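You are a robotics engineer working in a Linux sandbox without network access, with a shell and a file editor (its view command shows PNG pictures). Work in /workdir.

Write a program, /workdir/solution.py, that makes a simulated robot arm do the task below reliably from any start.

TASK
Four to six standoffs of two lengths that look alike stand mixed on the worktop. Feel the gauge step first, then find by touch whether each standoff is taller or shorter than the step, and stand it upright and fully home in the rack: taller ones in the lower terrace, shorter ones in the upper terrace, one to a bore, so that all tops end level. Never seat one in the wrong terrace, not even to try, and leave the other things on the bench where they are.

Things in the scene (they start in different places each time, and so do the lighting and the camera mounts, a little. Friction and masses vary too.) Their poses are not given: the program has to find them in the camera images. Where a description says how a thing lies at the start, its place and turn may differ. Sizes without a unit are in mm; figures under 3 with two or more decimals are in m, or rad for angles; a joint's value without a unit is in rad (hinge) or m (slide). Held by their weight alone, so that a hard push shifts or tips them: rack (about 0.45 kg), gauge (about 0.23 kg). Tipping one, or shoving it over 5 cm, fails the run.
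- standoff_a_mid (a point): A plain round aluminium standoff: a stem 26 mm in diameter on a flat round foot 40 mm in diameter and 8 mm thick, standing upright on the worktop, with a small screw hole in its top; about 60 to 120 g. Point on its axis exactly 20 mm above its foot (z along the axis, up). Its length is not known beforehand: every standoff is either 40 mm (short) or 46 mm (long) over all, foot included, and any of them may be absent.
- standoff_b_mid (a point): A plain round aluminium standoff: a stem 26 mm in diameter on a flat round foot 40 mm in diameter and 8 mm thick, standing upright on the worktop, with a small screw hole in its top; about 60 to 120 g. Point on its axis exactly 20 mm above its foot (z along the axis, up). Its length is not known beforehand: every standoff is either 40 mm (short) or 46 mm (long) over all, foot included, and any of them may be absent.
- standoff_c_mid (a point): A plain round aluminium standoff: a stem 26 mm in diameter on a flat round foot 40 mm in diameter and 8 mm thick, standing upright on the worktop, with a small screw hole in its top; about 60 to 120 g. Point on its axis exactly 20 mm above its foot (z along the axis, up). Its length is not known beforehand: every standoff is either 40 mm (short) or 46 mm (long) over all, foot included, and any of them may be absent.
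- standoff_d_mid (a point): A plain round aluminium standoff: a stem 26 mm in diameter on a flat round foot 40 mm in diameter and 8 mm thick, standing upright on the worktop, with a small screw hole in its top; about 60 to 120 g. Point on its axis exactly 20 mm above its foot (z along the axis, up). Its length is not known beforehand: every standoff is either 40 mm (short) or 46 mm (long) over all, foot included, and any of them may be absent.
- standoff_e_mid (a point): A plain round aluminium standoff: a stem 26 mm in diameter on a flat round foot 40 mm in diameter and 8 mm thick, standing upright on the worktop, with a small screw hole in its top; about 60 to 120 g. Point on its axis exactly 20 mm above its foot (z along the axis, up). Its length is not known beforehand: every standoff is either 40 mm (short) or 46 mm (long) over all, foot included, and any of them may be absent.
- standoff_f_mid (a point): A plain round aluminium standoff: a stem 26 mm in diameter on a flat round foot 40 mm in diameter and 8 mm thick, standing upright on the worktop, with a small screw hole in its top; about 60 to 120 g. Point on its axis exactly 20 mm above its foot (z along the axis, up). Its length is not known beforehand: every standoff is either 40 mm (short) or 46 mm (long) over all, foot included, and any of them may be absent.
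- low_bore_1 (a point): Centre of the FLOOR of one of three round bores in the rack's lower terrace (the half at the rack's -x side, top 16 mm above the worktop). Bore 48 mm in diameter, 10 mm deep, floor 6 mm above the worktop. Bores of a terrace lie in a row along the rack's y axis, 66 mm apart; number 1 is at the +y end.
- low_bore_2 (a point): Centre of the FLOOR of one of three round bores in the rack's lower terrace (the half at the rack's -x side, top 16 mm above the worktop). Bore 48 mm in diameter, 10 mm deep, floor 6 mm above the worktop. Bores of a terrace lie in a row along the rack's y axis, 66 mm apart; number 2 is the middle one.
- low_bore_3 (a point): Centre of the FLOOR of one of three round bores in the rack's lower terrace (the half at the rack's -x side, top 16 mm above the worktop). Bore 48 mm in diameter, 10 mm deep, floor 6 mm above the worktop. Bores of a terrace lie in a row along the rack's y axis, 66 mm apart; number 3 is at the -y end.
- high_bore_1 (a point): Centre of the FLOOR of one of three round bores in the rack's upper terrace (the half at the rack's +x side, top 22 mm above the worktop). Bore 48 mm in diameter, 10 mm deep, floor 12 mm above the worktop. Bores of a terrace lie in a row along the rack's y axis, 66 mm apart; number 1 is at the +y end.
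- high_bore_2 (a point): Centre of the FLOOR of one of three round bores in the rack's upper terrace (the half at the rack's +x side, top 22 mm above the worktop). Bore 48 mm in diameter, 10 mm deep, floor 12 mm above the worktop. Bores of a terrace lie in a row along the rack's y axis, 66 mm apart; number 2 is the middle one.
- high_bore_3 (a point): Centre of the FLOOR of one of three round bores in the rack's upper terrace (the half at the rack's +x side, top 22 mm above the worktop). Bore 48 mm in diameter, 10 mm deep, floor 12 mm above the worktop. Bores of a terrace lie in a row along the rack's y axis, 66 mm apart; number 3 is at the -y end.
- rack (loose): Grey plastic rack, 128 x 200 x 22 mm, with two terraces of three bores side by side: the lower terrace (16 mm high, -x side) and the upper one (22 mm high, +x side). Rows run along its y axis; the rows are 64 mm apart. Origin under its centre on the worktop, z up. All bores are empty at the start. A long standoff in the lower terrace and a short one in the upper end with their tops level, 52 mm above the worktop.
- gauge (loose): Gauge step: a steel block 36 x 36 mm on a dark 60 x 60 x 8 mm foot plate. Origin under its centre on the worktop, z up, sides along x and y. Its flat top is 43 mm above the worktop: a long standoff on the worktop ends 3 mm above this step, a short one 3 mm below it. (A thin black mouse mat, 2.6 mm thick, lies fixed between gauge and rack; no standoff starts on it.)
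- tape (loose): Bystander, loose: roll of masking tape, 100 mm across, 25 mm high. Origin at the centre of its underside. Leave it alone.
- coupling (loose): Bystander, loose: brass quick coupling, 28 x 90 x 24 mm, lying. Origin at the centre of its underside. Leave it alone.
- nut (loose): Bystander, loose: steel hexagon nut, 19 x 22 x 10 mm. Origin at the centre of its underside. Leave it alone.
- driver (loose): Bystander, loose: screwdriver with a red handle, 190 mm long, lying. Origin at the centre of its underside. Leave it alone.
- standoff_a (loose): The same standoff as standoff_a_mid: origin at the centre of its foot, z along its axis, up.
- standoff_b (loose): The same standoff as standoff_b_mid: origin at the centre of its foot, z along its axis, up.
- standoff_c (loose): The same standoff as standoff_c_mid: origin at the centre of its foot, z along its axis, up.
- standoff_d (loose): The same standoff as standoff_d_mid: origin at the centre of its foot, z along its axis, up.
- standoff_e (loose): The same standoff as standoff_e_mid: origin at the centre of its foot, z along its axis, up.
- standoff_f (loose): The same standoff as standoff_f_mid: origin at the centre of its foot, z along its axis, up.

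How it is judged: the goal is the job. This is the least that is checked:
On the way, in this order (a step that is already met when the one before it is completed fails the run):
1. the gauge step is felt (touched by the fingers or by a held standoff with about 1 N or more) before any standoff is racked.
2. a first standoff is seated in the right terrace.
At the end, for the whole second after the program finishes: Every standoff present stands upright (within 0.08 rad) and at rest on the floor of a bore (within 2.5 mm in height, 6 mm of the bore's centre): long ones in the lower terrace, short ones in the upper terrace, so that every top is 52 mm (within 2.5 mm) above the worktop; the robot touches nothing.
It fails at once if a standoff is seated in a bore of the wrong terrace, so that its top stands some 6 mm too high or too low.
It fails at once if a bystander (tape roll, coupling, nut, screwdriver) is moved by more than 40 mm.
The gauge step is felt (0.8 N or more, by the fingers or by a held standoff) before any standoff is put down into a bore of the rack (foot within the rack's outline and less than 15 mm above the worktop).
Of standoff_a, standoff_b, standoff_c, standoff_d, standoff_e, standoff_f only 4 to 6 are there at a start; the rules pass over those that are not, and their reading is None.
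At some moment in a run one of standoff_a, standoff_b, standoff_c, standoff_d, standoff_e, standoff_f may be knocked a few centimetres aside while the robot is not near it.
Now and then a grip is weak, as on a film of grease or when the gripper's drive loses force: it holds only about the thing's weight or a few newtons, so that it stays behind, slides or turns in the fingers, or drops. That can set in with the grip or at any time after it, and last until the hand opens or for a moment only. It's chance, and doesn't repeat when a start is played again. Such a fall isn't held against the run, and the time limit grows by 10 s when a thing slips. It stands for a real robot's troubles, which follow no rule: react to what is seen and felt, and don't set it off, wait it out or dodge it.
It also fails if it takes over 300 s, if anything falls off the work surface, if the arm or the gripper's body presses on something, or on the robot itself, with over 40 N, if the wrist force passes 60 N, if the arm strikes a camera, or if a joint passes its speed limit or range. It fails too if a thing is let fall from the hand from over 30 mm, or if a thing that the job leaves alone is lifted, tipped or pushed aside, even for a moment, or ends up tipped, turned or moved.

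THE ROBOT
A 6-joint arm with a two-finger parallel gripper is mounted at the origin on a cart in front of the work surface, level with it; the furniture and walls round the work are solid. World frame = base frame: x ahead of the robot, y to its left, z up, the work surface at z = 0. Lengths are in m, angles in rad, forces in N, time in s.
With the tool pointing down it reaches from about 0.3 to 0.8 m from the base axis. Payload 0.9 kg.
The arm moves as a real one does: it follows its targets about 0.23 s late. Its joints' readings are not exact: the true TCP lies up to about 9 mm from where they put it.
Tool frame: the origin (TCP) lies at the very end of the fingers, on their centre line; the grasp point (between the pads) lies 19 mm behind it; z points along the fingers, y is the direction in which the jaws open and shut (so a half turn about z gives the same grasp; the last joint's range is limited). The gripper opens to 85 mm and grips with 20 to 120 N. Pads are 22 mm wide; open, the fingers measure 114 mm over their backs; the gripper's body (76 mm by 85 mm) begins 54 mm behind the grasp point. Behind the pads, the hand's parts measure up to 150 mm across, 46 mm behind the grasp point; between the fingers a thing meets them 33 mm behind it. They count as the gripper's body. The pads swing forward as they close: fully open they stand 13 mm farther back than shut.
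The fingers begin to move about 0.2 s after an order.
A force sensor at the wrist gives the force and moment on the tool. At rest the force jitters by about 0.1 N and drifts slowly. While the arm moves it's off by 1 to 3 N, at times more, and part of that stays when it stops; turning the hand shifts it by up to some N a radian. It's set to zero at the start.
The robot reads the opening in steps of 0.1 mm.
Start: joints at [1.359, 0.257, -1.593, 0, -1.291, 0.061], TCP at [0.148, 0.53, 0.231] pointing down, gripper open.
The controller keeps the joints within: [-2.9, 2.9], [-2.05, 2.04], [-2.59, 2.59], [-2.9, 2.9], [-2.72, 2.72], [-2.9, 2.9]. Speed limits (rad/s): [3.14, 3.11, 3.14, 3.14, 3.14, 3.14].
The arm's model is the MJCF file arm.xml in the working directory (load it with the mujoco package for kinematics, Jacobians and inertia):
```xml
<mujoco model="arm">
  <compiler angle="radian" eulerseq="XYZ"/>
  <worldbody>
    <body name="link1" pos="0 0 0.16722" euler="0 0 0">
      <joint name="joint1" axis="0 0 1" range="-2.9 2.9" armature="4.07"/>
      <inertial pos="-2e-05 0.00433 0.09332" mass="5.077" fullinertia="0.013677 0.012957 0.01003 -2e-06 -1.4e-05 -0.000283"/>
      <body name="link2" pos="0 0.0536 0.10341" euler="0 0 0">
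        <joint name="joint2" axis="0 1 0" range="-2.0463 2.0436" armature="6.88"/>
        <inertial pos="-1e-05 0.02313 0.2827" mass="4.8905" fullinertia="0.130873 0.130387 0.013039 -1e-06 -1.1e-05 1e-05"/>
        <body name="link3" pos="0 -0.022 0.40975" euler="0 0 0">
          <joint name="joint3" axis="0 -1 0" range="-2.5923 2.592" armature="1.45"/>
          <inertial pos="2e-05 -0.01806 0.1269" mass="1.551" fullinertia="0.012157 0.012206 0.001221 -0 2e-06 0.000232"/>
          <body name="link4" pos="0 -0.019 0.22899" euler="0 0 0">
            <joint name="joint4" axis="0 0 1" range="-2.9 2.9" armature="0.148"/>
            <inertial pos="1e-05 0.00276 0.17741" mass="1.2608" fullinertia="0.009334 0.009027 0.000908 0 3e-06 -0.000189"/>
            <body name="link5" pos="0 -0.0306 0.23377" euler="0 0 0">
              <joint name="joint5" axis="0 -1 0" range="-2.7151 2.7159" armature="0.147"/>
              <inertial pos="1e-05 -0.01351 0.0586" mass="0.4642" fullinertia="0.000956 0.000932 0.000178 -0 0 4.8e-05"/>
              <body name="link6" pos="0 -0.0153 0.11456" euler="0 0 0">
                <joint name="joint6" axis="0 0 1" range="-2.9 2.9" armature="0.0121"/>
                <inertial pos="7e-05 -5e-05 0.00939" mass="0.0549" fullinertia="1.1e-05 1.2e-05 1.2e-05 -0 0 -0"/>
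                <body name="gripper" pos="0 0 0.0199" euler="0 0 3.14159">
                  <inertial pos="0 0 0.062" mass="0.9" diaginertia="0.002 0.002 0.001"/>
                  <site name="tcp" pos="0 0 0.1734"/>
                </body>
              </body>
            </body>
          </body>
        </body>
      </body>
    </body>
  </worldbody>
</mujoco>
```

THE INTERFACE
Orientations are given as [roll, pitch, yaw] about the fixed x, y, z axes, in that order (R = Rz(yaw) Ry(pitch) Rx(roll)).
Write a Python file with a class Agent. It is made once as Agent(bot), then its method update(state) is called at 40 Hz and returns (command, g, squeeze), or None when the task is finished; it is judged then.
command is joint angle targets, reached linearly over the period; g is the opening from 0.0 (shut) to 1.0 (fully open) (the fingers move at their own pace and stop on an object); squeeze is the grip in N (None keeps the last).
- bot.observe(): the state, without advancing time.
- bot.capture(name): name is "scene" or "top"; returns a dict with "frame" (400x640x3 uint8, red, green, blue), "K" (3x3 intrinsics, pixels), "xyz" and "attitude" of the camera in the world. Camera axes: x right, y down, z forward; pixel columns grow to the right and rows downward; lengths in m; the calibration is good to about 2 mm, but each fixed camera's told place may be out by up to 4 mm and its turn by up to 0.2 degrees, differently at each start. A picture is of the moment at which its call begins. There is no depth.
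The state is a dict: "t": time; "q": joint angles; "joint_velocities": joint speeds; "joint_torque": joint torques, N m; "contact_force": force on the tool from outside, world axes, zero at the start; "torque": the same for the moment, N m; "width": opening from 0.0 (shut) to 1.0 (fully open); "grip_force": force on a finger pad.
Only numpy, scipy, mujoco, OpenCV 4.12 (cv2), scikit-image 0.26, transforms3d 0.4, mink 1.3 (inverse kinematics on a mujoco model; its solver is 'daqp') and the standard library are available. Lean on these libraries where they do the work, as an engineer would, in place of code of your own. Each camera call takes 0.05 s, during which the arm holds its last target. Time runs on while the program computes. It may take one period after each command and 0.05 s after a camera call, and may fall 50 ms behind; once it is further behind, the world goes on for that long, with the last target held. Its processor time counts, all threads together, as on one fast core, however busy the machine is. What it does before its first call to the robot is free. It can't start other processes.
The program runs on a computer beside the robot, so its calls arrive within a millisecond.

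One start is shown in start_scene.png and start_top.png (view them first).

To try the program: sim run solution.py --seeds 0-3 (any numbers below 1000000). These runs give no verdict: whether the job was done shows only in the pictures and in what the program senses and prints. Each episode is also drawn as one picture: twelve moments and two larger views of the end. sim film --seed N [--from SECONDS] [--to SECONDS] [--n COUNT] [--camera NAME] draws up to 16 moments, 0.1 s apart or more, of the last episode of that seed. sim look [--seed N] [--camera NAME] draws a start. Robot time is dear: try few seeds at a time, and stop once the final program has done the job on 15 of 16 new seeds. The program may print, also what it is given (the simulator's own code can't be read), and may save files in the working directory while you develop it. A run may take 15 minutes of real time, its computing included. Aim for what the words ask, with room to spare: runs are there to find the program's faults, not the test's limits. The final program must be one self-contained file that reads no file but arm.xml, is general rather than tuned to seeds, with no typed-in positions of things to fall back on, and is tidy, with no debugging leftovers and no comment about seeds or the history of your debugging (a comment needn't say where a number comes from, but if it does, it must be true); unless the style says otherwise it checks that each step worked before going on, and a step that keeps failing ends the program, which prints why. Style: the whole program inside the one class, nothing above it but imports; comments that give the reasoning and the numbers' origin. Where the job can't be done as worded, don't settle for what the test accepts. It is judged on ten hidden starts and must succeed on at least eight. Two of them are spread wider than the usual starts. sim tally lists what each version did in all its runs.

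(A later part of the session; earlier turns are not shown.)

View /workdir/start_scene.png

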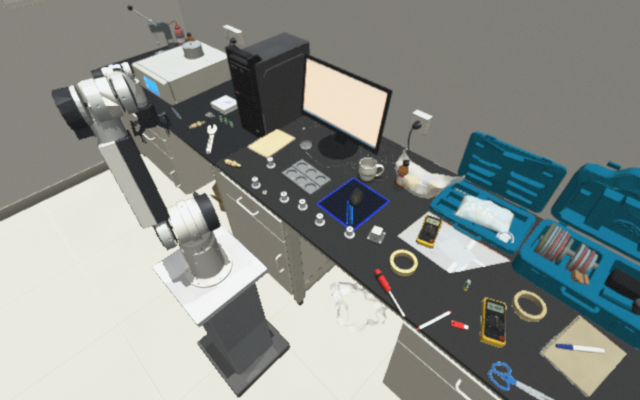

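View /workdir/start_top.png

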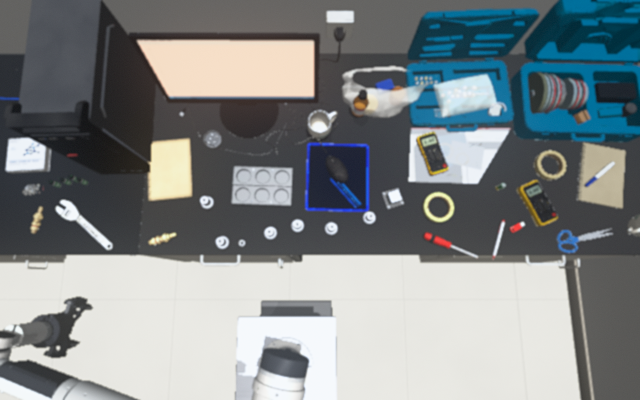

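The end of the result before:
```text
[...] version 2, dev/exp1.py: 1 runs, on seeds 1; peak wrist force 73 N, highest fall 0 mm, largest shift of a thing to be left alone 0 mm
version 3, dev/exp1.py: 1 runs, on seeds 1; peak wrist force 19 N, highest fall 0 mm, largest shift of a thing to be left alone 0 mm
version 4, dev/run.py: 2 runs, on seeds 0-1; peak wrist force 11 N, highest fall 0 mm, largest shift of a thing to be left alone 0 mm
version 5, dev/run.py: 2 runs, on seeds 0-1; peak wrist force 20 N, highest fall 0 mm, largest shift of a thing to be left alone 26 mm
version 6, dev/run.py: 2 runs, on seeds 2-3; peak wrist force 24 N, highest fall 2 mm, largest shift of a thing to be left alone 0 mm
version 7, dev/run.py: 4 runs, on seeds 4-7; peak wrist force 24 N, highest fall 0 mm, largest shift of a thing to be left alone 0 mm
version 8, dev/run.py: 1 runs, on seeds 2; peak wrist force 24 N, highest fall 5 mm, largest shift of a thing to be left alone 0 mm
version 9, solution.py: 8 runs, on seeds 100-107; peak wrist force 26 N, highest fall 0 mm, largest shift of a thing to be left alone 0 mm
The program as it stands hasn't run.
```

View /workdir/start_top.png

```bash
cd /workdir && cat dev/off.py; cat > dev/rk.py <<'E'
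from off import *
from multiprocessing import Pool
class A(Agent):
    def say(s,t): pass
    def fit_rack(s,view,guess):
        r=super().fit_rack(view,guess)
        if view is not s.scene:
            uv=s.project(view,(Rotation.from_rotvec(s.UP*r[0][2]).apply([[x,y,.02] for x in (-.04,0.01,.04) for y in (-.033,.033)])+[*r[0][:2],0])).round().astype(int)
            uv=np.clip(uv,0,[639,399])
            col=np.median(view['rgb'][uv[:,1],uv[:,0]],0)
            s.r.append((r[0],r[1],r[2],col))
        return r
    def sweep(s,top): raise s.Setback('x')
D=load()
def one(i):
    a=A(Bot(D[i])); a.r=[]
    try: a.survey()
    except a.Setback as e: pass
    return a.r
R=Pool(4).map(one,range(len(D)))
pickle.dump(R,open('/tmp/rk.pkl','wb'))
E
cd /workdir && OMP_NUM_THREADS=1 python3 dev/rk.py; python3 - <<'E'
import pickle,numpy as np
np.set_printoptions(precision=2,suppress=True,linewidth=200)
R=pickle.load(open('/tmp/rk.pkl','rb')); Q=pickle.load(open('/tmp/old.pkl','rb'))
hard={20:(0.597,0.077,-0.008),25:(0.549,0.090,0.257),55:(0.611,0.123,0.109),79:(0.576,0.154,0.26)}
T=[];F=[]
for i,(r,q) in enumerate(zip(R,Q)):
    t=np.array(hard[i]) if i in hard else q[0]
    for k,(p,m,sh,col) in enumerate(r):
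        row=[i,k//2,m,sh[2]/sh[0],sh[1]/sh[2],sh[3]/sh[2],sh[4]/sh[2],col.min()/col.max(),col[2]/col[0]]
        d=np.linalg.norm(p[:2]-t[:2])
        if d<.01 and np.cos(p[2]-t[2])>0: T.append(row)
        elif d>.05 and m<.5 and sh[2]>1.5*sh[0]: F.append(row)
T=np.array(T);F=np.array(F)
print(len(T),len(F))
for X in T,F: print(np.percentile(X,[0,5,50,95,100],axis=0))
E
```

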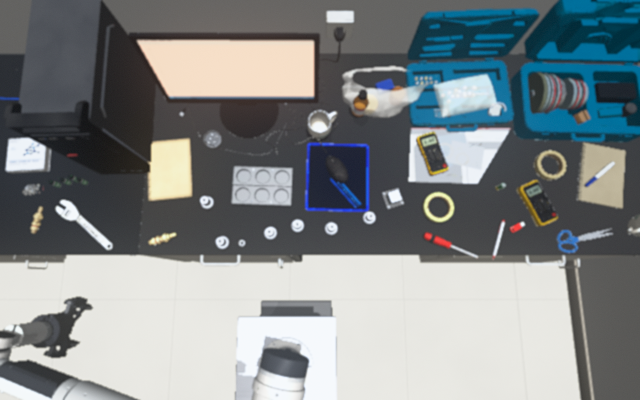

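```text
import sys,time; sys.path.insert(0,'/workdir'); sys.path.insert(0,'/workdir/dev')
from common import *
from solution import Agent
np.set_printoptions(precision=3,suppress=True,linewidth=200)
class Bot:
    def __init__(s,d): s.d=d
    def observe(s): return s.d['st']
    def capture(s,n): return s.d[n][0]
if __name__=='__main__':
  ims=[]
  for i,d in enumerate(load()):
    a=Agent(Bot(d)); t=time.process_time()
    try: a.survey()
    except RuntimeError as e: print(i,e); continue
    t1=time.process_time(); l0=a.loose; a.look(); t2=time.process_time()
    print(i,'t %.2f %.2f'%(t1-t,t2-t1),len(a.loose),a.racked,max(min(np.linalg.norm(p-q) for q in l0) for p in a.loose).round(4))
    top=a.capture('top'); im=a.plan_view(top,top['rgb'],0)[...,::-1].copy()
    im[a.room>.03]+=(0,30,0); im[a.fixed_heights>0]=im[a.fixed_heights>0]*.5+(0,0,100); im[~a.bench]*=.4
    im=im.clip(0,255).astype(np.uint8)
    c=lambda p:tuple(int(k) for k in a.cell(p)[::-1])
    B=a.bores()
    for n,p in enumerate(a.loose+[a.gauge[:2]]):
        cv2.circle(im,c(p),10,(255,0,0)); s=a.clear_spot(p); cv2.line(im,c(p),c(s),(0,255,255))
        if n<3:
          r=a.route(p,B[4 if n%2 else 1,:2],B[:3,:2] if n%2 else B[3:,:2]); cv2.polylines(im,[np.array([c(q) for q in r])],False,(255,255,0))
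    print('   ',[np.round(np.array(a.plan_grip(p,.05)[1:])*1e3).astype(int).tolist() for p in a.loose])
    ims.append(im[::-1,::-1])
  ims+=[ims[0]*0]*(-len(ims)%3)
  cv2.imwrite('/tmp/a.png',np.vstack([np.hstack(ims[i:i+3]) for i in range(0,len(ims),3)]))
multiprocessing.pool.RemoteTraceback: 
"""
Traceback (most recent call last):
  File "/workdir/dev/rk.py", line 17, in one
    try: a.survey()
         ~~~~~~~~^^
  File "/workdir/solution.py", line 849, in survey
    self.rack, in_scene = self.find_rack(top)
                          ~~~~~~~~~~~~~~^^^^^
  File "/workdir/solution.py", line 911, in find_rack
    pose, misfit, (ground, _, terrace, *_) = self.fit_rack(top, guess + [0, 0, turn])
                                             ~~~~~~~~~~~~~^^^^^^^^^^^^^^^^^^^^^^^^^^^
  File "/workdir/dev/rk.py", line 8, in fit_rack
    uv=s.project(view,(Rotation.from_rotvec(s.UP*r[0][2]).apply([[x,y,.02] for x in (-.04,0.01,.04) for y in (-.033,.033)])+[*r[0][:2],0])).round().astype(int)
                       ^^^^^^^^
NameError: name 'Rotation' is not defined
"""

The above exception was the direct cause of the following exception:

Traceback (most recent call last):
  File "/workdir/dev/rk.py", line 20, in <module>
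    R=Pool(4).map(one,range(len(D)))
NameError: name 'Rotation' is not defined
Traceback (most recent call last):
  File "<stdin>", line 3, in <module>
FileNotFoundError: [Errno 2] No such file or directory: '/tmp/rk.pkl'
```

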